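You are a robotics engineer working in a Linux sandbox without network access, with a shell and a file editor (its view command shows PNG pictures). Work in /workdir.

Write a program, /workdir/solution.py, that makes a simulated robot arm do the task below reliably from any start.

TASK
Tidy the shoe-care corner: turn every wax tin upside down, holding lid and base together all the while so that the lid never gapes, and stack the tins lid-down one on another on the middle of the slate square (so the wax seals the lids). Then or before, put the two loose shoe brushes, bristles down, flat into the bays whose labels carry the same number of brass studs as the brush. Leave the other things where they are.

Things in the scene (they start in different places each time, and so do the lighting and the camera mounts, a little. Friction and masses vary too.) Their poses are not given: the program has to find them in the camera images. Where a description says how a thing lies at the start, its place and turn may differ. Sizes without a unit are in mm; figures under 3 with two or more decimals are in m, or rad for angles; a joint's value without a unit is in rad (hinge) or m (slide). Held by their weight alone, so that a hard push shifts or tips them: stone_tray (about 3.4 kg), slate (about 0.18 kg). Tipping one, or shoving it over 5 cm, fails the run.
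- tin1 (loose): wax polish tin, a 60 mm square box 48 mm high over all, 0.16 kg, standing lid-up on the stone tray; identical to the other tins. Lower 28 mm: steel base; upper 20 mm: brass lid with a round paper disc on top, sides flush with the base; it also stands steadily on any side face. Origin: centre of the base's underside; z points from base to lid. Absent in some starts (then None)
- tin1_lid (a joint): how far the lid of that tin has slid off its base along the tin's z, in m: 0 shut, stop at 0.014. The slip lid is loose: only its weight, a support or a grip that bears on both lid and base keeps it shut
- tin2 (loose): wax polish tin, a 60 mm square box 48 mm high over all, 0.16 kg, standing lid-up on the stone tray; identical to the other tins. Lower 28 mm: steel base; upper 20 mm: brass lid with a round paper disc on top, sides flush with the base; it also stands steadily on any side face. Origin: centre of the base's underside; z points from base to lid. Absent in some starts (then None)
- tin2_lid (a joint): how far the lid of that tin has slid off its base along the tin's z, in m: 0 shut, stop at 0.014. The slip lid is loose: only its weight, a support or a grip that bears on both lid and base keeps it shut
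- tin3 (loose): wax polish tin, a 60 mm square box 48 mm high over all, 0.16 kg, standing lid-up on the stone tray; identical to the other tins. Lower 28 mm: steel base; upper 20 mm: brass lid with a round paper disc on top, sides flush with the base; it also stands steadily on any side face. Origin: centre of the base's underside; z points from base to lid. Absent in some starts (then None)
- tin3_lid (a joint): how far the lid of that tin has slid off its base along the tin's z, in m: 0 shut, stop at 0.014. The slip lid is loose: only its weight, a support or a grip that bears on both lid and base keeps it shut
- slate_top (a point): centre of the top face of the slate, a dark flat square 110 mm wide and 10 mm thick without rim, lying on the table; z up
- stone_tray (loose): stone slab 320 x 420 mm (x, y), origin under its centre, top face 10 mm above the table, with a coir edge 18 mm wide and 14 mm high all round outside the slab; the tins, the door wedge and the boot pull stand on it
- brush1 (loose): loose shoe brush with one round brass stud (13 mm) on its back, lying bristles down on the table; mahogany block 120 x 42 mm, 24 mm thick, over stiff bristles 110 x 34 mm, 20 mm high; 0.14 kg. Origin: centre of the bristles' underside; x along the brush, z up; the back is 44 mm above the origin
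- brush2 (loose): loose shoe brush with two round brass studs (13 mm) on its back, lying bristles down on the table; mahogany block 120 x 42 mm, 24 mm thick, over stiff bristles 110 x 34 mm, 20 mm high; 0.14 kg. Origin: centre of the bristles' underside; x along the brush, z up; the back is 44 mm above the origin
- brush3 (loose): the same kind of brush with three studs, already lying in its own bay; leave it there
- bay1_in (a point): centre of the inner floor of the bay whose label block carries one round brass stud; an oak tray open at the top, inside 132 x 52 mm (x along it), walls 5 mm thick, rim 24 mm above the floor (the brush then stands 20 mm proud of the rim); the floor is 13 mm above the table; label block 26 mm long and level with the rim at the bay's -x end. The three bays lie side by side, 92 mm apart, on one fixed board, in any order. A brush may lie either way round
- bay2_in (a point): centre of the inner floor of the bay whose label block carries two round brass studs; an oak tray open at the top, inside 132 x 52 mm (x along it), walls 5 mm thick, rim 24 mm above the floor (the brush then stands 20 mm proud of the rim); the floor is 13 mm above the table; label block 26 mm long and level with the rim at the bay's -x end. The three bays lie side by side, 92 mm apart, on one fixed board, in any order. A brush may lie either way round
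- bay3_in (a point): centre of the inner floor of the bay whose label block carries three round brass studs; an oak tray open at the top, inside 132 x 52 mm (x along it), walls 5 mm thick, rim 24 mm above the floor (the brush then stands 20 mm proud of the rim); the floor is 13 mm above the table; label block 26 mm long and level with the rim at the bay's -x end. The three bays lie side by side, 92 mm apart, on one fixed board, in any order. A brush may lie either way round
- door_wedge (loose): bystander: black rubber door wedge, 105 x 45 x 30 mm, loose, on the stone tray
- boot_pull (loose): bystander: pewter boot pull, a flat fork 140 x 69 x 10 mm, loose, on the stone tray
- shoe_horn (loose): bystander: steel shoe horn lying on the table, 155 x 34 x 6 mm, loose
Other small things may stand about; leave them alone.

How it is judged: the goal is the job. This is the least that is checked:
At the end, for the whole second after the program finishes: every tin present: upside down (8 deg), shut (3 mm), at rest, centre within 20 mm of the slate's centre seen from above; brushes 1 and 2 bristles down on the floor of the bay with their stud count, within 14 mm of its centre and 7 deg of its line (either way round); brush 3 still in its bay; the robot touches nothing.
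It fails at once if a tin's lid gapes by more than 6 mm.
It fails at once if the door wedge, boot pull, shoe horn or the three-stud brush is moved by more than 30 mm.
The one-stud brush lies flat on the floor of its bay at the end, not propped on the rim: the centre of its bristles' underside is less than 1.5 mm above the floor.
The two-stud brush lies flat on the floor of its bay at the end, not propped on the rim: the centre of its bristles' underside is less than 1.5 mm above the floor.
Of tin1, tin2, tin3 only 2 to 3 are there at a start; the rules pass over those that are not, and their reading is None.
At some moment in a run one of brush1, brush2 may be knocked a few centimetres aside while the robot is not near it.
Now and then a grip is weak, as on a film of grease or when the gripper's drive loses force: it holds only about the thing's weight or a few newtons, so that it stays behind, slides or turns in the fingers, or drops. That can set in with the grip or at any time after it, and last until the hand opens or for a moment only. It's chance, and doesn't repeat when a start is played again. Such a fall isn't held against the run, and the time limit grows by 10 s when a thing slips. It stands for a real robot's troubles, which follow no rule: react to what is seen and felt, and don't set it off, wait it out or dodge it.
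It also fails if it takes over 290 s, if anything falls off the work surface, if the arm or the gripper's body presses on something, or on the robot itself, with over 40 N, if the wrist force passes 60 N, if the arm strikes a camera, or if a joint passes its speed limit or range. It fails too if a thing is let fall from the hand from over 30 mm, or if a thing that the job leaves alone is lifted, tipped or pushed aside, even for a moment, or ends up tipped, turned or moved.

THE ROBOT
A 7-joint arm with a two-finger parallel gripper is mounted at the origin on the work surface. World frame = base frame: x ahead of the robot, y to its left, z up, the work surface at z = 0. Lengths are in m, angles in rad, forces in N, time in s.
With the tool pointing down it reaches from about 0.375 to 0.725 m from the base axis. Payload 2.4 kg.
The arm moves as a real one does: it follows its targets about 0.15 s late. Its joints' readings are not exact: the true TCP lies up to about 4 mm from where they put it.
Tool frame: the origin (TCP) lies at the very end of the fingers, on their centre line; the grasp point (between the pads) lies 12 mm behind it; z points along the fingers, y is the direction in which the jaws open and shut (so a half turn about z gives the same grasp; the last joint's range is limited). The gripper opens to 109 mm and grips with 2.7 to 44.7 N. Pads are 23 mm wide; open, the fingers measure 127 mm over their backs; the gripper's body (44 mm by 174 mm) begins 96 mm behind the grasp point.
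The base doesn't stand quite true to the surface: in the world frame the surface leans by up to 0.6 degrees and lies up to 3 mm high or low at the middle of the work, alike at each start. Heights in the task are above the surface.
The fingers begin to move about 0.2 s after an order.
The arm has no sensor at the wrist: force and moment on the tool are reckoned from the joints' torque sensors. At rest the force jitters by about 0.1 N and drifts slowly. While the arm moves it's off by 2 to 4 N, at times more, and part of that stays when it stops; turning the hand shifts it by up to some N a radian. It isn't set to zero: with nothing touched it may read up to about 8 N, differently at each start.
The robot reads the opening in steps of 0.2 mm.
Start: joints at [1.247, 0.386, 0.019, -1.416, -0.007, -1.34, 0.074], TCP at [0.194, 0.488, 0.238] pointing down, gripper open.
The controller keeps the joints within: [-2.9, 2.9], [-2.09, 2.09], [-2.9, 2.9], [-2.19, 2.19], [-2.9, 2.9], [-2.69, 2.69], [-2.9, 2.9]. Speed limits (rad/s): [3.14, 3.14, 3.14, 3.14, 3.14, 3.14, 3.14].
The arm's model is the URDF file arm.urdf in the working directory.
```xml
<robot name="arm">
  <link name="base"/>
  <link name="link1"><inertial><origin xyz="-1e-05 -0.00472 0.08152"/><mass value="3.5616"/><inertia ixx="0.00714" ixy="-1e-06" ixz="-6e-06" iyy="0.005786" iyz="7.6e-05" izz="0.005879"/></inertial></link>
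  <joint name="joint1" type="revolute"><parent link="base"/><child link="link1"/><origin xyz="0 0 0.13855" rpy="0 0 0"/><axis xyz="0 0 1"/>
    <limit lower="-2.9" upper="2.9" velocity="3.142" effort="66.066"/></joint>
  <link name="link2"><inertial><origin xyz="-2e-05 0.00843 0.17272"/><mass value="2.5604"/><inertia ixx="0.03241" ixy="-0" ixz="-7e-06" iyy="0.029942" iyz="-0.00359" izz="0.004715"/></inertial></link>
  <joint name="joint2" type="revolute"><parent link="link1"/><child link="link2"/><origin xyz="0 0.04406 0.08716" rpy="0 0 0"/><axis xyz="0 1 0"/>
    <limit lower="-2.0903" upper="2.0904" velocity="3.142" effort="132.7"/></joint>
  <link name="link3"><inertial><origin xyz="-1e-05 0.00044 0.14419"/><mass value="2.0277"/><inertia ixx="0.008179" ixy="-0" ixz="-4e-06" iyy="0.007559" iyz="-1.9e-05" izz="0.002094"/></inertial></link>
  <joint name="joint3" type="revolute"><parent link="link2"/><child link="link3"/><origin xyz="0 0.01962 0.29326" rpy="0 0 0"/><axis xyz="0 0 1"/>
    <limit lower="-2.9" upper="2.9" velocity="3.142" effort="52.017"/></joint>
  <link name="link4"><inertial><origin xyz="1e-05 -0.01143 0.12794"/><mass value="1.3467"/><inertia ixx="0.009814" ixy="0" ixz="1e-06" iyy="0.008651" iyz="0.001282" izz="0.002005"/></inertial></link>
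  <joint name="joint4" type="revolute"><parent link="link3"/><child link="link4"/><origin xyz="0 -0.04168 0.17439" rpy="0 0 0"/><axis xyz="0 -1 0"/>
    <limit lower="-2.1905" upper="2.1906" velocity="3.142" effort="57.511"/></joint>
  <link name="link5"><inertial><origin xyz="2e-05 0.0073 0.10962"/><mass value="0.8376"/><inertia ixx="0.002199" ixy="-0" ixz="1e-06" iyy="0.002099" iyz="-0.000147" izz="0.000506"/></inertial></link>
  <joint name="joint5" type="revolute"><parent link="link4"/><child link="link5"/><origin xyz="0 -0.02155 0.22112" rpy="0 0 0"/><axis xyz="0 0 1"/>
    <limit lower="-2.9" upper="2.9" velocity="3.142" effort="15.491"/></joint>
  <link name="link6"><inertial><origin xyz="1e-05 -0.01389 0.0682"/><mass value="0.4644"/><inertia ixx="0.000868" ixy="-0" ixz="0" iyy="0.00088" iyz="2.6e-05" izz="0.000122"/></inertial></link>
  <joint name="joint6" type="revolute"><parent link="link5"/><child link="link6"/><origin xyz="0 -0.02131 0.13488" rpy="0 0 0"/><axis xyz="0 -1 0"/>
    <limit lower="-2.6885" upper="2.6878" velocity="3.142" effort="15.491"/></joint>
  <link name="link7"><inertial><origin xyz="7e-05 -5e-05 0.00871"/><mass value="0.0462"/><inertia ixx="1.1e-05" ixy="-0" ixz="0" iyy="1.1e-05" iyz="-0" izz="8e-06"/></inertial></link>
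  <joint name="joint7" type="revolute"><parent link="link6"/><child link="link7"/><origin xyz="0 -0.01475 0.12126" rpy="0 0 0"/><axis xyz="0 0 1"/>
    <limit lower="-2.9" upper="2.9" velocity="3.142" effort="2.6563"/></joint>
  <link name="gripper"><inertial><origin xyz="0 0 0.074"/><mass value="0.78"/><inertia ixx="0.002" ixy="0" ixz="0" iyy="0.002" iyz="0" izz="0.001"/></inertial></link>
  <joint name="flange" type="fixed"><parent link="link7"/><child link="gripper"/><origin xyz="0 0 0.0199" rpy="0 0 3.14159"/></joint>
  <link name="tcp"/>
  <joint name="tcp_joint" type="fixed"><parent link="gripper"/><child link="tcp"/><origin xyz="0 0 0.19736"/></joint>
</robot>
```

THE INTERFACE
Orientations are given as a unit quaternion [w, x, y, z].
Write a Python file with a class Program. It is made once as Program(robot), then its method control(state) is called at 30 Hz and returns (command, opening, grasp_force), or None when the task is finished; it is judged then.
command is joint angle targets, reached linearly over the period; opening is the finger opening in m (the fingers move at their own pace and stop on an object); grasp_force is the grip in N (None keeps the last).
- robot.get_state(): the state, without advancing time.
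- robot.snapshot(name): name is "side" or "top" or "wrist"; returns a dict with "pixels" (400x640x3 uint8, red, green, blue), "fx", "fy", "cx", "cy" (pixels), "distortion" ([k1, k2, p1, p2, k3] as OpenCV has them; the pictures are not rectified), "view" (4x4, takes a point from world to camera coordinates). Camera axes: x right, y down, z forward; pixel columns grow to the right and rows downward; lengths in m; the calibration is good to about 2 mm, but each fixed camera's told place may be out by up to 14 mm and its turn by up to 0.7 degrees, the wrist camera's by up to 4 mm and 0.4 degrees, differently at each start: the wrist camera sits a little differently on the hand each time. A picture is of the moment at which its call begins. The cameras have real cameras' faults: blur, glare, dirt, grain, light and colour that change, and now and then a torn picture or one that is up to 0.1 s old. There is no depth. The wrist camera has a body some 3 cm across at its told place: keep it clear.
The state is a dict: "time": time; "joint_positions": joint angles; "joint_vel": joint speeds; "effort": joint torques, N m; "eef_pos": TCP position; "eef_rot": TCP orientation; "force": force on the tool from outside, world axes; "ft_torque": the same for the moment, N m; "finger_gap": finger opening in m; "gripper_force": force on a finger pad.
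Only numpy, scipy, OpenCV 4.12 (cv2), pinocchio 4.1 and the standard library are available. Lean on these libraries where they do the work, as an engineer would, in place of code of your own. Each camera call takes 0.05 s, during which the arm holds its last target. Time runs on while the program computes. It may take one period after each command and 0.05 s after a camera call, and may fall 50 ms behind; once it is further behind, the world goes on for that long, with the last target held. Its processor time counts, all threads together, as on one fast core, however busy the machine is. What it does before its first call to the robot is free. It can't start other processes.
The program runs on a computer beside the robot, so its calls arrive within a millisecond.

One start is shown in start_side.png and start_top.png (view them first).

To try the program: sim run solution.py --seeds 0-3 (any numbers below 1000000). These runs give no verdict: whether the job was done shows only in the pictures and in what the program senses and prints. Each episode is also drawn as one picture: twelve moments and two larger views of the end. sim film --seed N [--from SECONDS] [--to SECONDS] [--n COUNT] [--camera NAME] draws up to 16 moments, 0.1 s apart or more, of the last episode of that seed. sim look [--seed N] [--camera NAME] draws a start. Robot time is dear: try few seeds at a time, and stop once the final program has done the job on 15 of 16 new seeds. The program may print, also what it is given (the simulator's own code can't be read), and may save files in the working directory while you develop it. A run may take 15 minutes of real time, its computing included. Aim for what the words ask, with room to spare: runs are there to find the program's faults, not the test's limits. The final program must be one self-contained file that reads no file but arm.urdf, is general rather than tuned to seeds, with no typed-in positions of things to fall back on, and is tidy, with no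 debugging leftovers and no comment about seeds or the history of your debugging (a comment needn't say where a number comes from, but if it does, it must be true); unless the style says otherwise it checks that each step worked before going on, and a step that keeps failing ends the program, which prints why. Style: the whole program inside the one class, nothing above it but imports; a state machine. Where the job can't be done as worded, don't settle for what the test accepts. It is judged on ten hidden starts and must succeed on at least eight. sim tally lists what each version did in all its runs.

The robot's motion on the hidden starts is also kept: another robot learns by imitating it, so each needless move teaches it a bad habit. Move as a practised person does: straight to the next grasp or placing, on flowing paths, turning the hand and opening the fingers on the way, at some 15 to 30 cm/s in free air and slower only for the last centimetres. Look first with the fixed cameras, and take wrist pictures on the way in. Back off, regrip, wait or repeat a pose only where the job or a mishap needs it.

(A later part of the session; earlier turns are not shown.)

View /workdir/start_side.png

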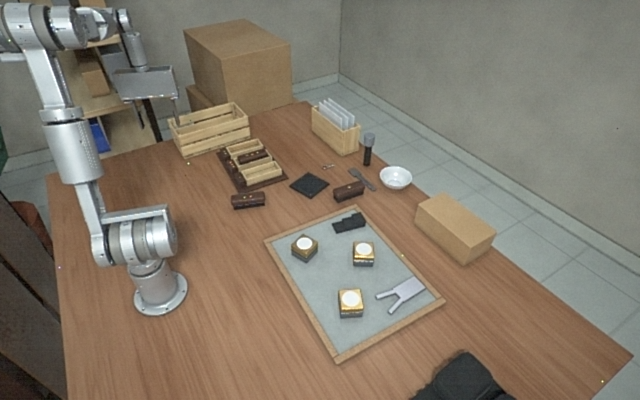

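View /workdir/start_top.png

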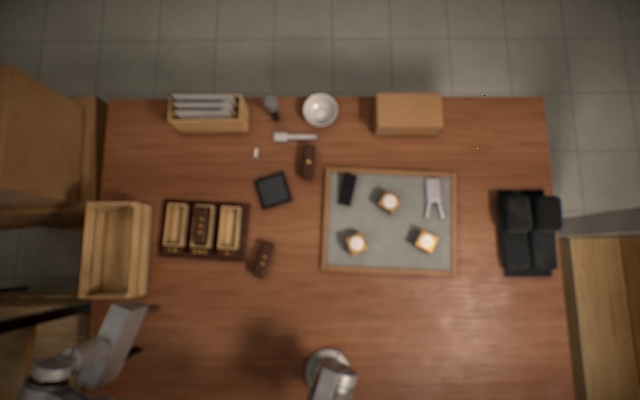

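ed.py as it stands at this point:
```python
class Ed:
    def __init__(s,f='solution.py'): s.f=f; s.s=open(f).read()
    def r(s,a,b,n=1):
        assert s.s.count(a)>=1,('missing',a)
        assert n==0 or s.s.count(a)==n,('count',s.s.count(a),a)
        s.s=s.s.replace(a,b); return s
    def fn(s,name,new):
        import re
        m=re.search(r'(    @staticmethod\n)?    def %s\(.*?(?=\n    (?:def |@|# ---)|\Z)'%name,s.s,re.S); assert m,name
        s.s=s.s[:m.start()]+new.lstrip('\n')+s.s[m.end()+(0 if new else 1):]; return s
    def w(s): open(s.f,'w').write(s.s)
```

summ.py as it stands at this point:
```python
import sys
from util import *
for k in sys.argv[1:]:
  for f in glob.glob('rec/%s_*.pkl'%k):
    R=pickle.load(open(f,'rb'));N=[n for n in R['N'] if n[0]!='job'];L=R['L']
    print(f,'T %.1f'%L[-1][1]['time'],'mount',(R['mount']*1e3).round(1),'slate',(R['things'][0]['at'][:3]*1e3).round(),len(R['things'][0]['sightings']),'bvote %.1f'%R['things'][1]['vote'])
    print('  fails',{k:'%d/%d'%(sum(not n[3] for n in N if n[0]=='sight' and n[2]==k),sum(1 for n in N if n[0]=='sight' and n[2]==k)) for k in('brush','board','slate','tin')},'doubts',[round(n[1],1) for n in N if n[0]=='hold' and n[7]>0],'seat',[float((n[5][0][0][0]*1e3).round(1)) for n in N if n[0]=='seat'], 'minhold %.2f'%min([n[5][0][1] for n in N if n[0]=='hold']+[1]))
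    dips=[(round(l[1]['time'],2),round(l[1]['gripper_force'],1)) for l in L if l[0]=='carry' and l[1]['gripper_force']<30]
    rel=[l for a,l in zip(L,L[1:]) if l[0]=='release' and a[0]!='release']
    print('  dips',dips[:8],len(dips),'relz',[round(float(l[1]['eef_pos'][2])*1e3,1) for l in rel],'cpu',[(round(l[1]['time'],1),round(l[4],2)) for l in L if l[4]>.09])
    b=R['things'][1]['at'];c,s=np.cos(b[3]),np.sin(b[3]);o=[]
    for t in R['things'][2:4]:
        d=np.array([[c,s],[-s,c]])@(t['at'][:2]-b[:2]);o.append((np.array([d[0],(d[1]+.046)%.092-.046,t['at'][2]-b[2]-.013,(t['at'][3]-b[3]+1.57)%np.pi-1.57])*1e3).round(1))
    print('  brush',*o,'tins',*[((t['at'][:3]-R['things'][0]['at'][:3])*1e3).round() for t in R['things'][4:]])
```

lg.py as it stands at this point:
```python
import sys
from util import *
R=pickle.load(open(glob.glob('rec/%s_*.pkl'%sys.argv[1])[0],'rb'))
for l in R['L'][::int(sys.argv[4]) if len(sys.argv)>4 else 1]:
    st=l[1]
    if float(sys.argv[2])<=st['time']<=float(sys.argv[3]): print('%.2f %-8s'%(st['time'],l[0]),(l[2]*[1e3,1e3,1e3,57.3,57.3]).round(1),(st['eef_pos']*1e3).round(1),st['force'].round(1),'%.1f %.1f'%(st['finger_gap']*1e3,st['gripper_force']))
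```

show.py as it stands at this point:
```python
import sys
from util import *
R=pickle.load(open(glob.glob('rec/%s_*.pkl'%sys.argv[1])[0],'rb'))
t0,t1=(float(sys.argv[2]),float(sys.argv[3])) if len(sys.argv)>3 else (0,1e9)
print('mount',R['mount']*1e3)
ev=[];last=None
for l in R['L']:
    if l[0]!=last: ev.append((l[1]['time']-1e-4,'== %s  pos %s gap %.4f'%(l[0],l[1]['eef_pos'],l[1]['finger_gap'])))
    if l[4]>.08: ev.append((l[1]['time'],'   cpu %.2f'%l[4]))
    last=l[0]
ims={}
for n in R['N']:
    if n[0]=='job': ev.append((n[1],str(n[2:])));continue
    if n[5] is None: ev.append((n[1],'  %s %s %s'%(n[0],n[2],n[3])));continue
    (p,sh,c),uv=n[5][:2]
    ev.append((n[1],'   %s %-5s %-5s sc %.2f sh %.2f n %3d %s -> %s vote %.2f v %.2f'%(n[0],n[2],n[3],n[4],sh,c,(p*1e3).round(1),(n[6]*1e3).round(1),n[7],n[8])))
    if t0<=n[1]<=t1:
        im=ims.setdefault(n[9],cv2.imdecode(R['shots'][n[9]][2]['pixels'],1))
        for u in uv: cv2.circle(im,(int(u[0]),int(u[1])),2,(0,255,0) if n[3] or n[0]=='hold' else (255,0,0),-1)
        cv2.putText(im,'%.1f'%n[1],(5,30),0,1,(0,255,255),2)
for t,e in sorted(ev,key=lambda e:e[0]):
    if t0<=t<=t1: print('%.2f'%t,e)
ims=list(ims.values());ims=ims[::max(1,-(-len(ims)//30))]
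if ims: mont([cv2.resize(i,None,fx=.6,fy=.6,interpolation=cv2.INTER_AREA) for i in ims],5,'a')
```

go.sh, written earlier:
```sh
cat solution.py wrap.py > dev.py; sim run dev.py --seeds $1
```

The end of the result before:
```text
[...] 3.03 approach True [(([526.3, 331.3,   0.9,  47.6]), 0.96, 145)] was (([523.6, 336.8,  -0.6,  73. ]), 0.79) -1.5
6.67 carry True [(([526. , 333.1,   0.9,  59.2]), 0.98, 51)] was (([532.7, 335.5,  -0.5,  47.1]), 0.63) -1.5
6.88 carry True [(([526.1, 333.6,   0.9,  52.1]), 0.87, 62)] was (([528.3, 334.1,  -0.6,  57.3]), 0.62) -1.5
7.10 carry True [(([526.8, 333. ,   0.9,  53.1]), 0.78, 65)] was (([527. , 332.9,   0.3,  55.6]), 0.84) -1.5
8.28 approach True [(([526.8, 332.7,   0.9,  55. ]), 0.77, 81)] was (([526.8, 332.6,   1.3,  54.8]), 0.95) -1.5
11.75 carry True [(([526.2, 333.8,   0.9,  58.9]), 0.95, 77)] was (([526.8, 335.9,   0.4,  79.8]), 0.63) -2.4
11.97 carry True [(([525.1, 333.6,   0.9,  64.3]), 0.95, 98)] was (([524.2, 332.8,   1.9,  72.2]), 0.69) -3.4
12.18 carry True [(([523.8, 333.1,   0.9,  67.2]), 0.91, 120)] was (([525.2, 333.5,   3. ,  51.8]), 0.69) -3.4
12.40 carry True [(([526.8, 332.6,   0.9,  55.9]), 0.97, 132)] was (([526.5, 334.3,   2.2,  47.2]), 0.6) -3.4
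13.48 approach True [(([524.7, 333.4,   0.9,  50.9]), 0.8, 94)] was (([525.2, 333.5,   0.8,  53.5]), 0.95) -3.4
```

```bash
cd /workdir; python3 - <<'E'
from ed import Ed
e=Ed()
e.r("thing.at, thing.known = at, True\n","thing.at = at\n        thing.known |= thing.kind != \"brush\"  # A loose brush may be knocked aside.\n")
e.r("if share < 0.55 or count <","if share < (0.45 if kind == \"brush\" and thing.known else 0.55) or count <")
e.r("return abs(offset[0]) < 0.0065 and abs(offset[1]) + 0.06 * abs(turn) < 0.006 and offset[2] < 0.008","return abs(offset[0]) < 0.0055 and abs(offset[1]) < 0.0042 and offset[2] < 0.008 and abs(turn) < 0.1")
e.r('''        thing.at = np.r_[pose[:3, 3], np.arctan2(axis[1], axis[0])]
''','''        thing.at = np.r_[pose[:3, 3], np.arctan2(axis[1], axis[0])]
''')
e.r('''        self.hold = None
        yield from self.open_fingers()
        if job.place == "spot":''','''        if job.place == "bay":
            thing.at[2] = self.BAY_FLOOR
        self.hold = None
        yield from self.open_fingers()
        if job.place == "spot":''')
e.r('''                if self.identify(pic, thing):
                    thing.done = self.in_place(thing)
                    return "choose"
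''','''                if not self.identify(pic, thing):
                    continue
                if thing.kind == "brush" and self.on_board(thing.at[:2], 0.06):
                    yield from self.gauge_height(thing, pic)
                # A brush is only known to lie flat in its bay when the hand has put it there.
                thing.done = thing.kind == "tin" and self.in_place(thing)
                return "choose"
''')
e.r("    def settle(",'''    def gauge_height(self, brush, first):
        """Find how high a brush lies on the board, from the rays to its studs in two pictures."""
        back = np.array([0, 0, 0.045])
        rays = [(first.eye, brush.at[:3] + back - first.eye)]
        self.glide(np.r_[0.07 * first.tool[:2, 1], 0, 0, 0])
        yield from self.wait_until(self.end_of_moves() + 0.2)
        pic = yield from self.look()
        if self.identify(pic, brush):
            rays.append((pic.eye, brush.at[:3] + back - pic.eye))
            a, b = np.linalg.lstsq(np.c_[rays[0][1], -rays[1][1]], rays[1][0] - rays[0][0])[0]
            point = (rays[0][0] + a * rays[0][1] + rays[1][0] + b * rays[1][1]) / 2 - back
            if -0.006 < point[2] < 0.065:
                brush.at[:3] = point

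    def settle(''')
a=e.s.index("            for z in (0.0, 0.012, 0.025, 0.038):");b=e.s.index("        else:\n            places = [(clear")
e.s=e.s[:a]+'''            for z in (0.0, 0.010, 0.020, 0.037):
                for (x, y, yaw), edges in self.spot_brush(clear, thing, z, 0.13, False):
                    xy = np.array([x, y])
                    for turn in (0.0, -0.15, 0.15) * int(z == self.support(xy) or self.on_board(xy, 0.06)):
                        at, share, _ = self.fit_thing(pic, edges, np.r_[xy, z, yaw + turn], 0.0, 1.2)
                        found.append((share + 0.1, at, 0.0))
'''+e.s[b:]
e.w()
E
sh go.sh 0-1; python3 summ.py 7 8
```

```text
seed 0: ran (39.49 s, 1.66 s of it while the program computed)
  peaks (forces smoothed over 0.04 s; joint_speed as a share of its limit): {'wrist_N': 9.44, 'joint_speed': 0.75}
  printed:
    Done: 2 tins stacked lid-down, both brushes in their bays.
    rec/7_39.pkl
seed 1: ran (42.83 s, 1.76 s of it while the program computed)
  peaks (forces smoothed over 0.04 s; joint_speed as a share of its limit): {'wrist_N': 9.08, 'joint_speed': 0.75}
  printed:
    Done: 2 tins stacked lid-down, both brushes in their bays.
    rec/8_2.pkl
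seed 0 drawn, picture: /workdir/pics/film_23_0.png
seed 1 drawn, picture: /workdir/pics/film_23_1.png
2 run
rec/7_39.pkl T 37.8 mount [-3.   1.3 -1.8] slate [532. 117.   0.] 8 bvote -2.9
  fails {'brush': '0/13', 'board': '1/13', 'slate': '0/8', 'tin': '0/18'} doubts [] seat [-0.5, -0.5, 1.5, 0.2, 1.2, 0.2] minhold 0.84
  dips [(29.62, 26.2), (29.65, 13.8), (29.68, 11.8), (29.72, 11.4), (29.75, 11.3)] 5 relz [42.0, 44.5, 35.1, 24.1, 36.0, 72.1] cpu [(0.0, 1.67), (37.8, 0.16)]
  brush [-0.3  0.6  0.  -9.5] [ 1.4  0.4  0.  14.1] tins [ 1.  0. 35.] [-0.  1. 83.]
rec/8_2.pkl T 41.1 mount [-2.3 -2.6 -1.5] slate [569. 131.   0.] 10 bvote -2.3
  fails {'brush': '1/15', 'board': '2/15', 'slate': '0/10', 'tin': '0/19'} doubts [8.1] seat [-0.5, 0.1, 1.1, 0.4, 1.0, -0.3] minhold 0.19
  dips [] 0 relz [41.6, 44.2, 35.2, 24.7, 35.3, 73.6] cpu [(0.0, 1.67), (15.8, 0.09), (41.1, 0.16)]
  brush [  0.9  -1.8   0.  -18.1] [-0.5 -0.1  0.  11. ] tins [-0. -1. 35.] [ 0. -0. 84.]
```

```bash
cd /workdir; python3 lg.py 7 29.4 30.2; python3 show.py 7 28 32; python3 show.py 8 7.5 9.5; sh go.sh 4-7; python3 summ.py 9 10 11 12
```

View /workdir/pics/a.png

```text
29.40 grasp    [ 647.1 -256.9   29.   -99.6   50. ] [ 647.2 -257.    29.2] [ 0.8 -7.3  0.5] 62.9 0.0
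29.43 grasp    [ 647.1 -256.9   29.   -99.6   50. ] [ 647.2 -257.    29.2] [ 0.9 -7.4  0.7] 60.0 34.9
29.47 carry    [ 647.1 -256.9   29.9  -99.6   49.8] [ 647.2 -257.    29.2] [ 0.8 -7.2  0.6] 60.0 34.9
29.55 carry    [ 647.1 -256.8   31.1  -99.6   49.4] [ 647.2 -257.    29.2] [ 0.8 -7.5  0.4] 60.0 34.9
29.58 carry    [ 647.1 -256.7   32.9  -99.6   48.9] [ 647.2 -257.    29.2] [ 0.8 -7.4  0.5] 60.0 34.9
29.62 carry    [ 647.  -256.6   34.9  -99.7   48.2] [ 647.2 -257.    29.3] [ 0.9 -7.2  0.3] 60.0 26.2
29.65 carry    [ 647.  -256.5   37.3  -99.7   47.3] [ 647.2 -257.    29.2] [ 1.5 -7.6  0.4] 60.0 13.8
29.68 carry    [ 646.9 -256.3   39.7  -99.7   46.3] [ 647.1 -256.6   29.2] [ 1.7 -7.9 -0.3] 60.0 11.8
29.72 carry    [ 646.8 -256.    43.8  -99.7   44.1] [ 646.8 -255.5   29.4] [ 1.2 -7.7 -1.8] 60.0 11.4
29.75 carry    [ 646.7 -255.6   47.1  -99.7   41.3] [ 646.8 -254.1   30.3] [ 1.1 -7.4 -1.9] 60.0 11.3
29.83 carry    [ 646.7 -255.3   48.4  -99.7   39.6] [ 647.8 -251.    34.4] [ 1.1 -5.4 -2.9] 59.8 35.0
29.87 carry    [ 646.6 -255.    49.1  -99.7   37.7] [ 647.8 -252.    37.6] [ 1.  -7.7 -0.7] 59.8 35.0
29.90 carry    [ 646.5 -254.7   49.3  -99.7   35.7] [ 647.6 -251.7   39.1] [ 0.5 -6.  -3.1] 59.8 35.0
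29.93 carry    [ 646.3 -254.2   49.3  -99.7   31.9] [ 647.3 -251.2   40.5] [ 0.4 -6.3 -2.6] 59.8 35.0
29.97 carry    [ 646.2 -253.5   49.3  -99.7   27.7] [ 647.2 -251.    42. ] [ 0.8 -6.3 -2. ] 59.8 35.0
30.05 carry    [ 646.1 -253.2   49.3  -99.7   25.3] [ 645.4 -250.6   43.7] [ 1.3 -6.7 -3.2] 59.8 35.0
30.08 carry    [ 646.  -252.8   49.3  -99.8   22.7] [ 644.6 -252.2   44.9] [ 1.5 -9.6 -1.4] 59.8 35.0
30.12 carry    [ 645.8 -252.4   49.3  -99.8   20. ] [ 644.1 -251.7   44.6] [ 0.9 -8.  -3. ] 59.8 35.0
30.15 carry    [ 645.6 -251.6   49.3  -99.8   15.3] [ 643.8 -250.3   44.1] [ 1.  -7.3 -2.4] 59.8 35.0
30.18 carry    [ 645.4 -250.9   49.3  -99.8   10.4] [ 643.9 -249.2   43.7] [ 1.6 -6.9 -3.1] 59.8 35.0
mount [-3.0184  1.2655 -1.8005]
28.07    sight tin   True  sc 0.56 sh 0.89 n 100 [ 649.  -250.1 1422.5] -> [ 649.3 -249.9   34.  1407. ] vote 0.59 v 0.20
28.28    sight tin   True  sc 0.62 sh 0.96 n 100 [ 648.4 -249.7 1410. ] -> [ 648.8 -249.8   34.  1408.6] vote 0.58 v 0.14
28.50    sight tin   True  sc 0.63 sh 1.00 n 100 [ 648.2 -250.  1396.7] -> [ 648.5 -249.9   34.  1403.5] vote 0.57 v 0.14
28.72    sight tin   True  sc 0.76 sh 0.98 n 100 [ 647.8 -250.1 1401.1] -> [ 648.3 -250.    34.  1402.6] vote 0.61 v 0.14
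29.00 == grasp  pos [ 0.6479 -0.2544  0.0357] gap 0.0859
29.47 == carry  pos [ 0.6472 -0.257   0.0292] gap 0.0600
29.47    seat tin   True  sc 0.00 sh 1.00 n  47 [1.2] -> [0.8 0.9 0. ] vote 0.00 v 34.86
29.75    hold tin   False sc 0.87 sh 1.00 n  47 [ 0.2  1.1 -0.7] -> [0.8 0.9 0. ] vote 0.00 v 11.27
29.97    hold tin   False sc 0.52 sh 1.00 n  47 [0.4 0.4 3.7] -> [0.8 0.9 0. ] vote 0.00 v 35.00
30.18    hold tin   False sc 0.41 sh 0.89 n  47 [ 0.7 -0.1  3.3] -> [0.8 0.9 0. ] vote 0.00 v 35.00
30.40    hold tin   False sc 0.39 sh 0.94 n  47 [0.4 0.1 0.5] -> [0.8 0.9 0. ] vote 0.00 v 35.00
30.62    hold tin   False sc 0.81 sh 1.00 n  47 [ 0.1  0.5 -1. ] -> [0.8 0.9 0. ] vote 0.00 v 35.00
30.83    hold tin   False sc 0.81 sh 1.00 n  47 [0.3 0.5 0.7] -> [0.8 0.9 0. ] vote 0.00 v 35.00
31.48 == release  pos [ 0.6432 -0.2431  0.036 ] gap 0.0598
31.82 == approach  pos [ 0.6437 -0.2432  0.0352] gap 0.0734
31.82 ('tin', 'stack', array([ 0.642, -0.248,  0.042, -1.742]), array([-100.,  -87.,   50.]))
mount [-2.2701 -2.553  -1.5292]
7.62    hold brush False sc 0.00 sh 1.00 n  32 [ 0.4 -1.8 -7.5] -> [-0.5 -0.  -0. ] vote 0.00 v 35.00
7.83    hold brush False sc 0.00 sh 1.00 n  32 [ 0.3 -1.7 -8. ] -> [-0.5 -0.  -0. ] vote 0.00 v 35.00
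7.83    sight board False sc 0.00 sh 0.91 n  23 [495.1 400.7 -61.8] -> [494.5 401.    0.  -58.3] vote -2.25 v 0.31
8.05    hold brush False sc 0.00 sh 0.19 n  32 [-1.  -0.   1.9] -> [-0.5 -0.  -0. ] vote 1.00 v 35.00
8.05    sight board False sc 0.00 sh 0.71 n  35 [495.9 404.6  81. ] -> [494.5 401.    0.  -58.3] vote -2.25 v 0.31
8.17    hold brush False sc 0.00 sh 1.00 n  32 [ 0.3 -1.5 -7. ] -> [-0.5 -0.  -0. ] vote 0.00 v 35.00
8.17    sight board True  sc 0.00 sh 0.85 n  78 [494.5 401.7 -68.6] -> [494.5 401.3   0.  -61.8] vote -2.25 v 0.31
8.38    hold brush False sc 0.00 sh 0.81 n  32 [ 0.2 -1.  -1.5] -> [-0.5 -0.  -0. ] vote 0.00 v 35.00
8.38    sight board True  sc 0.00 sh 0.89 n 132 [494.3 400.9 -67.8] -> [494.4 401.2   0.  -63.7] vote -2.25 v 0.25
8.60    hold brush False sc 0.00 sh 0.81 n  32 [ 0.4 -1.7 -8.7] -> [-0.5 -0.  -0. ] vote 0.00 v 35.00
8.60    sight board True  sc 0.00 sh 0.75 n 124 [495.5 401.1 -58.8] -> [495.  401.3   0.  -64.1] vote -2.25 v 0.18
8.82    hold brush False sc 0.00 sh 0.91 n  32 [ 0.6 -1.8 -5.5] -> [-0.5 -0.  -0. ] vote 0.00 v 35.00
8.82    sight board True  sc 0.00 sh 0.96 n 128 [497.1 401.3 -58.3] -> [495.8 401.3   0.  -62.1] vote -2.25 v 0.14
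seed 4: ran (54.78 s, 1.89 s of it while the program computed)
  peaks (forces smoothed over 0.04 s; joint_speed as a share of its limit): {'wrist_N': 11.74, 'joint_speed': 0.74}
  printed:
    33.2 s: the tin slipped out of the fingers.
    39.7 s: the tin moved in the fingers.
    Done: 3 tins stacked lid-down, both brushes in their bays.
    rec/12_60.pkl
seed 5: ran (37.19 s, 1.12 s of it while the program computed)
  peaks (forces smoothed over 0.04 s; joint_speed as a share of its limit): {'wrist_N': 12.44, 'joint_speed': 0.75}
  printed:
    Done: 2 tins stacked lid-down, both brushes in their bays.
    rec/9_47.pkl
seed 6: ran (52.99 s, 1.36 s of it while the program computed)
  peaks (forces smoothed over 0.04 s; joint_speed as a share of its limit): {'wrist_N': 7.08, 'joint_speed': 0.86}
  printed:
    Done: 3 tins stacked lid-down, both brushes in their bays.
    rec/11_81.pkl
seed 7: ran (50.73 s, 1.57 s of it while the program computed)
  peaks (forces smoothed over 0.04 s; joint_speed as a share of its limit): {'wrist_N': 7.22, 'joint_speed': 0.72}
  printed:
    Done: 3 tins stacked lid-down, both brushes in their bays.
    rec/10_13.pkl
seed 4 drawn, picture: /workdir/pics/film_27_4.png
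seed 5 drawn, picture: /workdir/pics/film_27_5.png
seed 6 drawn, picture: /workdir/pics/film_27_6.png
seed 7 drawn, picture: /workdir/pics/film_27_7.png
4 run
rec/9_47.pkl T 35.5 mount [2.  1.1 1.7] slate [478. 105.   0.] 7 bvote 2.8
  fails {'brush': '0/13', 'board': '3/14', 'slate': '1/8', 'tin': '0/18'} doubts [] seat [-0.5, -0.1, 0.6, -0.6, 0.8, 0.2] minhold 0.80
  dips [] 0 relz [42.2, 44.4, 34.8, 23.8, 35.0, 71.4] cpu [(0.0, 1.53), (35.5, 0.21)]
  brush [-0.7 -0.2  0.  -5.8] [ 0.5 -1.9  0.  -4.7] tins [ 0.  1. 83.] [-0. -0. 35.]
rec/10_13.pkl T 49.0 mount [-1.1 -0.7 -1.1] slate [437.  84.   0.] 3 bvote -2.6
  fails {'brush': '0/13', 'board': '2/23', 'slate': '0/3', 'tin': '0/27'} doubts [] seat [-0.7, -0.0, 1.4, 0.0, 0.8, 0.5, 0.9, -0.4] minhold 0.76
  dips [(40.46, 14.8), (40.49, 7.8), (40.52, 6.7), (40.56, 6.4), (40.59, 6.4)] 5 relz [42.8, 44.6, 35.5, 23.6, 35.6, 71.4, 35.5, 120.9] cpu [(0.0, 1.55), (49.0, 0.18)]
  brush [ 0.5 -2.7  0.  23.1] [-0.3  0.5  0.   7.1] tins [  0.  -0. 131.] [-0.  1. 34.] [-0.  1. 82.]
rec/11_81.pkl T 51.1 mount [-0.7  1.3 -3.9] slate [610. 187.   0.] 10 bvote 1.6
  fails {'brush': '1/14', 'board': '2/17', 'slate': '1/11', 'tin': '1/28'} doubts [] seat [-0.3, 0.1, 0.1, -0.2, 0.4, 0.4, 0.3, -0.0] minhold 0.84
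  dips [(30.21, 14.8), (30.24, 6.9), (30.27, 5.7), (30.31, 5.5)] 4 relz [42.0, 44.3, 33.4, 26.1, 34.2, 73.1, 34.0, 121.2] cpu [(0.0, 1.73), (51.1, 0.17)]
  brush [ 0.4 -0.7  0.  -1.3] [-0.5 -2.6  0.   5. ] tins [  1.  -1. 131.] [-1.  1. 36.] [ 2. -1. 83.]
rec/12_60.pkl T 53.0 mount [-0.2  0.3  2.8] slate [508.  52.   0.] 5 bvote 1.9
  fails {'brush': '0/14', 'board': '0/18', 'slate': '0/5', 'tin': '0/34'} doubts [33.0, 39.5] seat [-0.2, 0.1, 1.4, -0.4, 1.2, 0.3, 6.2, 1.4, -0.2] minhold 0.39
  dips [(17.74, 11.1), (17.77, 5.9), (17.81, 5.1), (32.67, 19.7), (32.71, 7.1), (32.74, 5.2), (32.77, 4.8), (32.81, 4.7)] 15 relz [42.2, 44.8, 35.4, 24.5, 35.9, 84.9, 35.2, 122.1] cpu [(0.0, 1.46), (35.6, 0.24), (39.7, 0.13), (53.0, 0.21)]
  brush [ 1.  -1.6  0.  21.7] [-0.5  0.5 -0.  11.6] tins [-3. -6. 90.] [  0.   1. 132.] [-0. -0. 35.]
```

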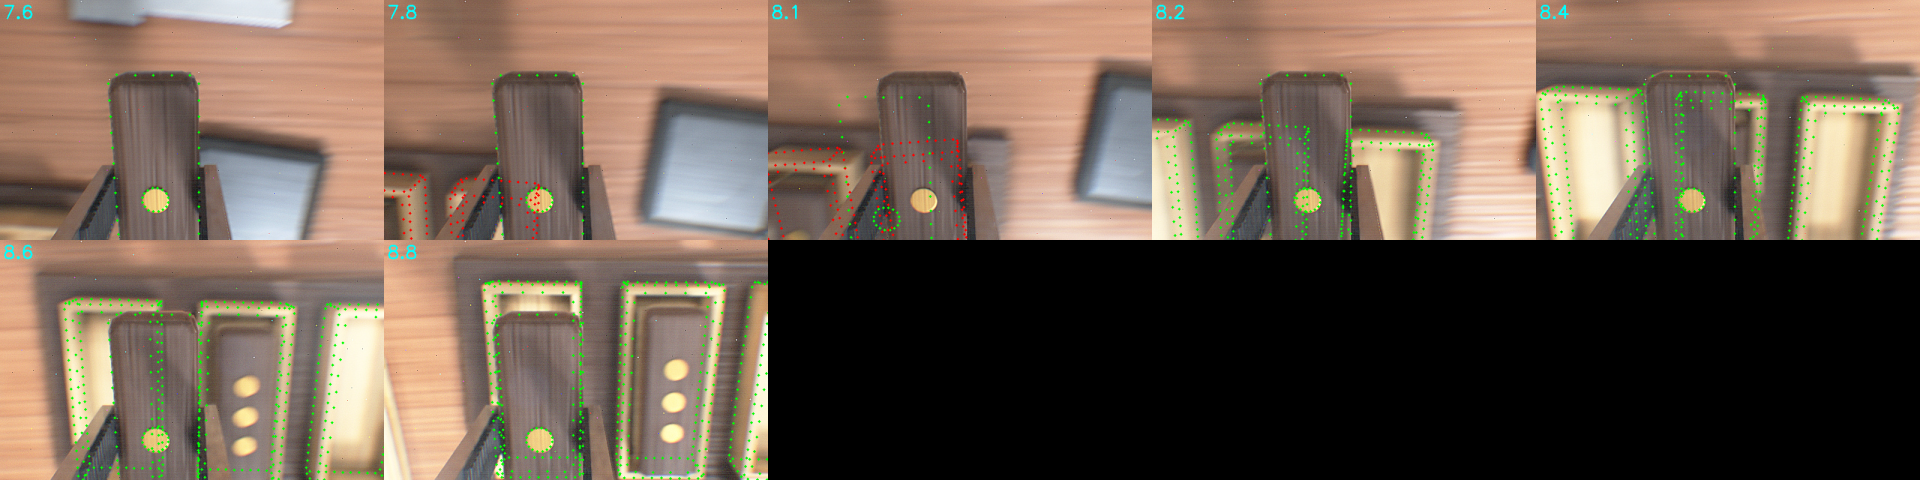

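```bash
cd /workdir; python3 lg.py 12 17.6 18; python3 lg.py 12 32.4 33.4; python3 show.py 12 32 42; sim film --seed 4 --from 32.5 --to 34.0 --n 16 --camera wrist
```

View /workdir/pics/a.png

```text
17.64 carry    [ 448.  -146.1   31.2 -108.4   49.4] [ 448.2 -146.2   29.2] [ 0.6  3.5 -2.2] 59.8 35.0
17.68 carry    [ 448.  -146.1   32.9 -108.4   48.9] [ 448.2 -146.2   29.2] [ 0.8  3.6 -1.9] 59.8 35.0
17.71 carry    [ 447.9 -146.    35.  -108.4   48.2] [ 448.2 -146.2   29.2] [ 1.1  2.8 -2.1] 59.8 35.0
17.74 carry    [ 447.9 -145.8   37.3 -108.5   47.3] [ 448.2 -146.1   29.2] [ 1.5  2.8 -3. ] 60.0 11.1
17.77 carry    [ 447.8 -145.7   39.8 -108.5   46.2] [ 448.  -145.8   29.7] [ 1.1  2.9 -4. ] 60.0 5.9
17.81 carry    [ 447.6 -145.4   43.9 -108.5   44. ] [ 448.  -145.2   30.8] [ 1.2  2.9 -3.6] 60.0 5.1
17.84 carry    [ 447.4 -145.1   47.2 -108.6   41.3] [ 448.1 -143.9   31.9] [ 0.6  3.9 -4.2] 59.8 35.0
17.93 carry    [ 447.3 -144.8   48.5 -108.6   39.5] [ 448.1 -143.1   36.8] [ 0.6  3.8 -4.6] 59.8 35.0
17.96 carry    [ 447.1 -144.6   49.3 -108.6   37.6] [ 448.1 -143.9   39.4] [ 1.6  2.4 -3.8] 59.8 35.0
17.99 carry    [ 447.  -144.3   49.5 -108.7   35.6] [ 447.9 -143.2   40.6] [ 1.1  4.2 -5.6] 59.8 35.0
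32.42 grasp    [ 541.3 -277.9   33.4 -110.1   50. ] [ 540.8 -278.6   33.3] [-0.1  3.  -4.3] 67.7 0.0
32.46 grasp    [ 541.3 -277.9   33.4 -110.1   50. ] [ 540.6 -278.9   33.3] [ 0.1  3.2 -4.3] 62.9 0.0
32.49 grasp    [ 541.3 -277.9   33.4 -110.1   50. ] [ 540.5 -279.3   33.3] [-0.2  2.4 -4.6] 59.8 34.9
32.52 carry    [ 541.3 -277.9   34.8 -110.1   50. ] [ 540.4 -279.5   33.3] [ 0.1  3.4 -4.2] 59.8 34.9
32.61 carry    [ 541.3 -277.9   36.8 -110.1   50. ] [ 540.4 -279.6   33.3] [-0.2  2.6 -4.7] 59.8 34.9
32.64 carry    [ 541.3 -277.9   39.6 -110.1   50. ] [ 540.4 -279.5   33.4] [-0.1  2.7 -4.7] 59.8 34.9
32.67 carry    [ 541.3 -277.5   43.2 -110.1   49.9] [ 540.5 -279.4   33.5] [ 0.3  2.4 -4.7] 60.0 19.7
32.71 carry    [ 541.2 -276.6   47.4 -110.1   49.7] [ 540.3 -279.2   33.6] [ 0.2  3.  -5. ] 60.0 7.1
32.74 carry    [ 541.1 -275.1   52.1 -110.    49.3] [ 540.1 -278.9   34. ] [ 0.6  2.8 -5.3] 60.0 5.2
32.77 carry    [ 540.7 -271.    61.1 -110.    48.2] [ 539.8 -278.8   35.5] [ 0.1  2.5 -5.6] 60.0 4.8
32.81 carry    [ 540.1 -265.2   70.5 -109.9   46.6] [ 539.8 -278.6   38.2] [-0.1  2.7 -5.7] 60.0 4.7
32.89 carry    [ 539.8 -261.1   75.6 -109.9   45.5] [ 540.4 -276.3   49.6] [-0.6  2.5 -3.6] 60.0 4.7
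32.92 carry    [ 539.3 -256.5   80.5 -109.8   44.3] [ 541.  -274.7   54.2] [ 0.1  1.6 -3.6] 60.0 4.7
32.96 carry    [ 538.9 -251.3   84.8 -109.7   42.9] [ 541.5 -272.2   58.3] [ 1.1  1.3 -5. ] 60.0 4.7
32.99 carry    [ 537.9 -241.1   91.  -109.6   40.2] [ 541.5 -269.    63.3] [ 0.7  2.3 -4.7] 60.0 4.7
33.02 carry    [ 536.8 -229.5   94.8 -109.5   37.1] [ 541.5 -265.4   68.5] [ 1.3  2.  -4.5] 60.0 4.7
33.11 carry    [ 535.6 -216.5   95.9 -109.3   33.6] [ 540.8 -253.7   81. ] [ 0.9  2.8 -2.6] 53.9 0.0
33.14 carry    [ 534.3 -202.5   95.9 -109.1   29.9] [ 540.7 -249.4   85.5] [ 1.9  1.8 -1.6] 44.1 0.0
33.23 recover  [ 533.6 -193.9   95.9 -109.    27.6] [ 538.6 -232.4   91.5] [ 0.3  3.1 -2.6] 19.6 0.0
33.26 recover  [ 532.7 -185.1   95.9 -108.9   25.2] [ 538.7 -226.4   93.9] [ 2.   1.3 -1.7] 10.5 0.0
33.29 recover  [ 531.9 -176.    95.9 -108.8   22.8] [ 538.2 -218.4   94.3] [ 1.4  3.1 -2.7] 5.2 0.0
33.33 recover  [ 531.  -166.7   95.9 -108.7   20.3] [ 537.3 -210.3   94.5] [ 1.9  3.4 -2.6] 2.5 0.0
33.36 recover  [ 530.2 -157.2   95.9 -108.6   17.8] [ 536.3 -202.5   94.8] [ 1.9  3.3 -2.6] 1.3 0.0
33.39 recover  [ 529.3 -147.5   95.9 -108.4   15.2] [ 535.3 -194.3   95.1] [ 2.1  2.8 -3.2] 0.6 0.0
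mount [-0.2421  0.2752  2.8173]
32.06 == grasp  pos [ 0.5426 -0.2723  0.0311] gap 0.0859
32.52 == carry  pos [ 0.5404 -0.2795  0.0333] gap 0.0598
32.52    seat tin   True  sc 0.00 sh 1.00 n  30 [0.3] -> [0.2 0.3 0. ] vote 0.00 v 34.93
32.81    hold tin   False sc 1.02 sh 1.00 n  28 [-2.4  1.6 -3.3] -> [0.2 0.3 0. ] vote 0.00 v 4.73
33.02    hold tin   False sc 0.97 sh 0.80 n  25 [ -7.    0.7 -17.6] -> [0.2 0.3 0. ] vote 1.00 v 4.70
33.14    hold tin   False sc 1.03 sh 0.56 n  25 [-2.5  0.2 -0. ] -> [0.2 0.3 0. ] vote 0.00 v 0.00
33.22 == recover  pos [ 0.5386 -0.2324  0.0915] gap 0.0196
35.62 == approach  pos [ 0.5435 -0.2768  0.2025] gap 0.1089
35.62    cpu 0.24
35.62    ident tin   True  sc 0.00 sh 0.00 n   0 [ 537.7 -262.5   40.  4443.2] -> [ 537.7 -262.5   40.  4443.2] vote 1.57 v 0.00
35.62 ('tin', 'stack', array([ 0.538, -0.263,  0.04 ,  4.443]), array([-105., -106.,   50.]))
35.88    sight tin   True  sc 0.73 sh 0.92 n 100 [ 537.6 -262.6 4444.5] -> [ 537.6 -262.6   40.  4444.5] vote 0.78 v 0.00
36.10    sight tin   True  sc 0.73 sh 0.95 n 100 [ 537.6 -262.1 4444.4] -> [ 537.6 -262.5   40.  4444.5] vote 0.90 v 0.05
36.32    sight tin   True  sc 0.72 sh 0.93 n 100 [ 537.3 -261.9 4442.6] -> [ 537.5 -262.3   40.  4444. ] vote 0.91 v 0.11
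36.53    sight tin   True  sc 0.76 sh 0.80 n  46 [ 536.2 -263.3 4445.7] -> [ 537.3 -262.5   40.  4444.4] vote 0.99 v 0.12
36.75    sight tin   True  sc 0.66 sh 0.93 n  41 [ 535.5 -263.1 4451.8] -> [ 536.9 -262.6   40.  4445.7] vote 1.01 v 0.14
36.97    sight tin   True  sc 0.59 sh 0.85 n  62 [ 536.1 -258.4 4444.3] -> [ 536.9 -262.8   40.  4446.2] vote 0.93 v 0.13
37.18    sight tin   True  sc 0.56 sh 0.82 n  62 [ 535.6 -258.5 4455.5] -> [ 536.7 -262.9   40.  4446.7] vote 0.95 v 0.14
37.40    sight tin   True  sc 0.63 sh 0.85 n  62 [ 535.5 -258.5 4452.2] -> [ 535.7 -258.5   40.  4451.1] vote 0.94 v 0.12
37.72 == grasp  pos [ 0.5334 -0.2689  0.0373] gap 0.0859
38.18 == carry  pos [ 0.5343 -0.2655  0.0322] gap 0.0598
38.18    seat tin   True  sc 0.00 sh 0.57 n  46 [6.2] -> [4.  4.7 0. ] vote 0.00 v 34.92
38.47    hold tin   False sc 1.04 sh 0.65 n  46 [ 4.5  2.9 16.6] -> [4.  4.7 0. ] vote 0.00 v 34.91
38.68    hold tin   False sc 1.02 sh 0.65 n  46 [ 4.4  2.9 11.9] -> [4.  4.7 0. ] vote 0.00 v 34.91
38.90    hold tin   False sc 0.94 sh 0.72 n  46 [4.5 2.6 9. ] -> [4.  4.7 0. ] vote 0.00 v 34.91
39.12    hold tin   False sc 0.92 sh 0.76 n  46 [ 4.3  3.2 14. ] -> [4.  4.7 0. ] vote 0.00 v 34.91
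39.33    hold tin   False sc 0.96 sh 0.72 n  46 [ 4.5  2.5 13.1] -> [4.  4.7 0. ] vote 0.00 v 34.91
39.55    hold tin   False sc 0.92 sh 0.57 n  46 [ 1.3  0.8 30.6] -> [4.  4.7 0. ] vote 1.00 v 34.91
39.67    cpu 0.13
39.67    hold tin   True  sc 0.44 sh 0.39 n  92 [  20.1   30.3 1043.5] -> [   3.2    2.2 -247.8] vote 0.00 v 34.91
39.96    hold tin   False sc 0.98 sh 0.97 n  37 [   3.7    0.9 -231.6] -> [   3.2    2.2 -247.8] vote 0.00 v 34.91
40.41 == release  pos [0.5099 0.0618 0.0849] gap 0.0598
40.77 == approach  pos [0.5092 0.0543 0.0827] gap 0.0782
40.77    sight tin   True  sc 0.07 sh 0.94 n  47 [ 505.1   45.9 1309.6] -> [ 505.1   45.9   90.3 1309.6] vote 1.13 v 0.03
40.77 ('tin', 'spot', array([ 0.365, -0.332,  0.034,  1.047]), array([-120., -120.,   50.]))
picture: /workdir/pics/part_1_4.png
```

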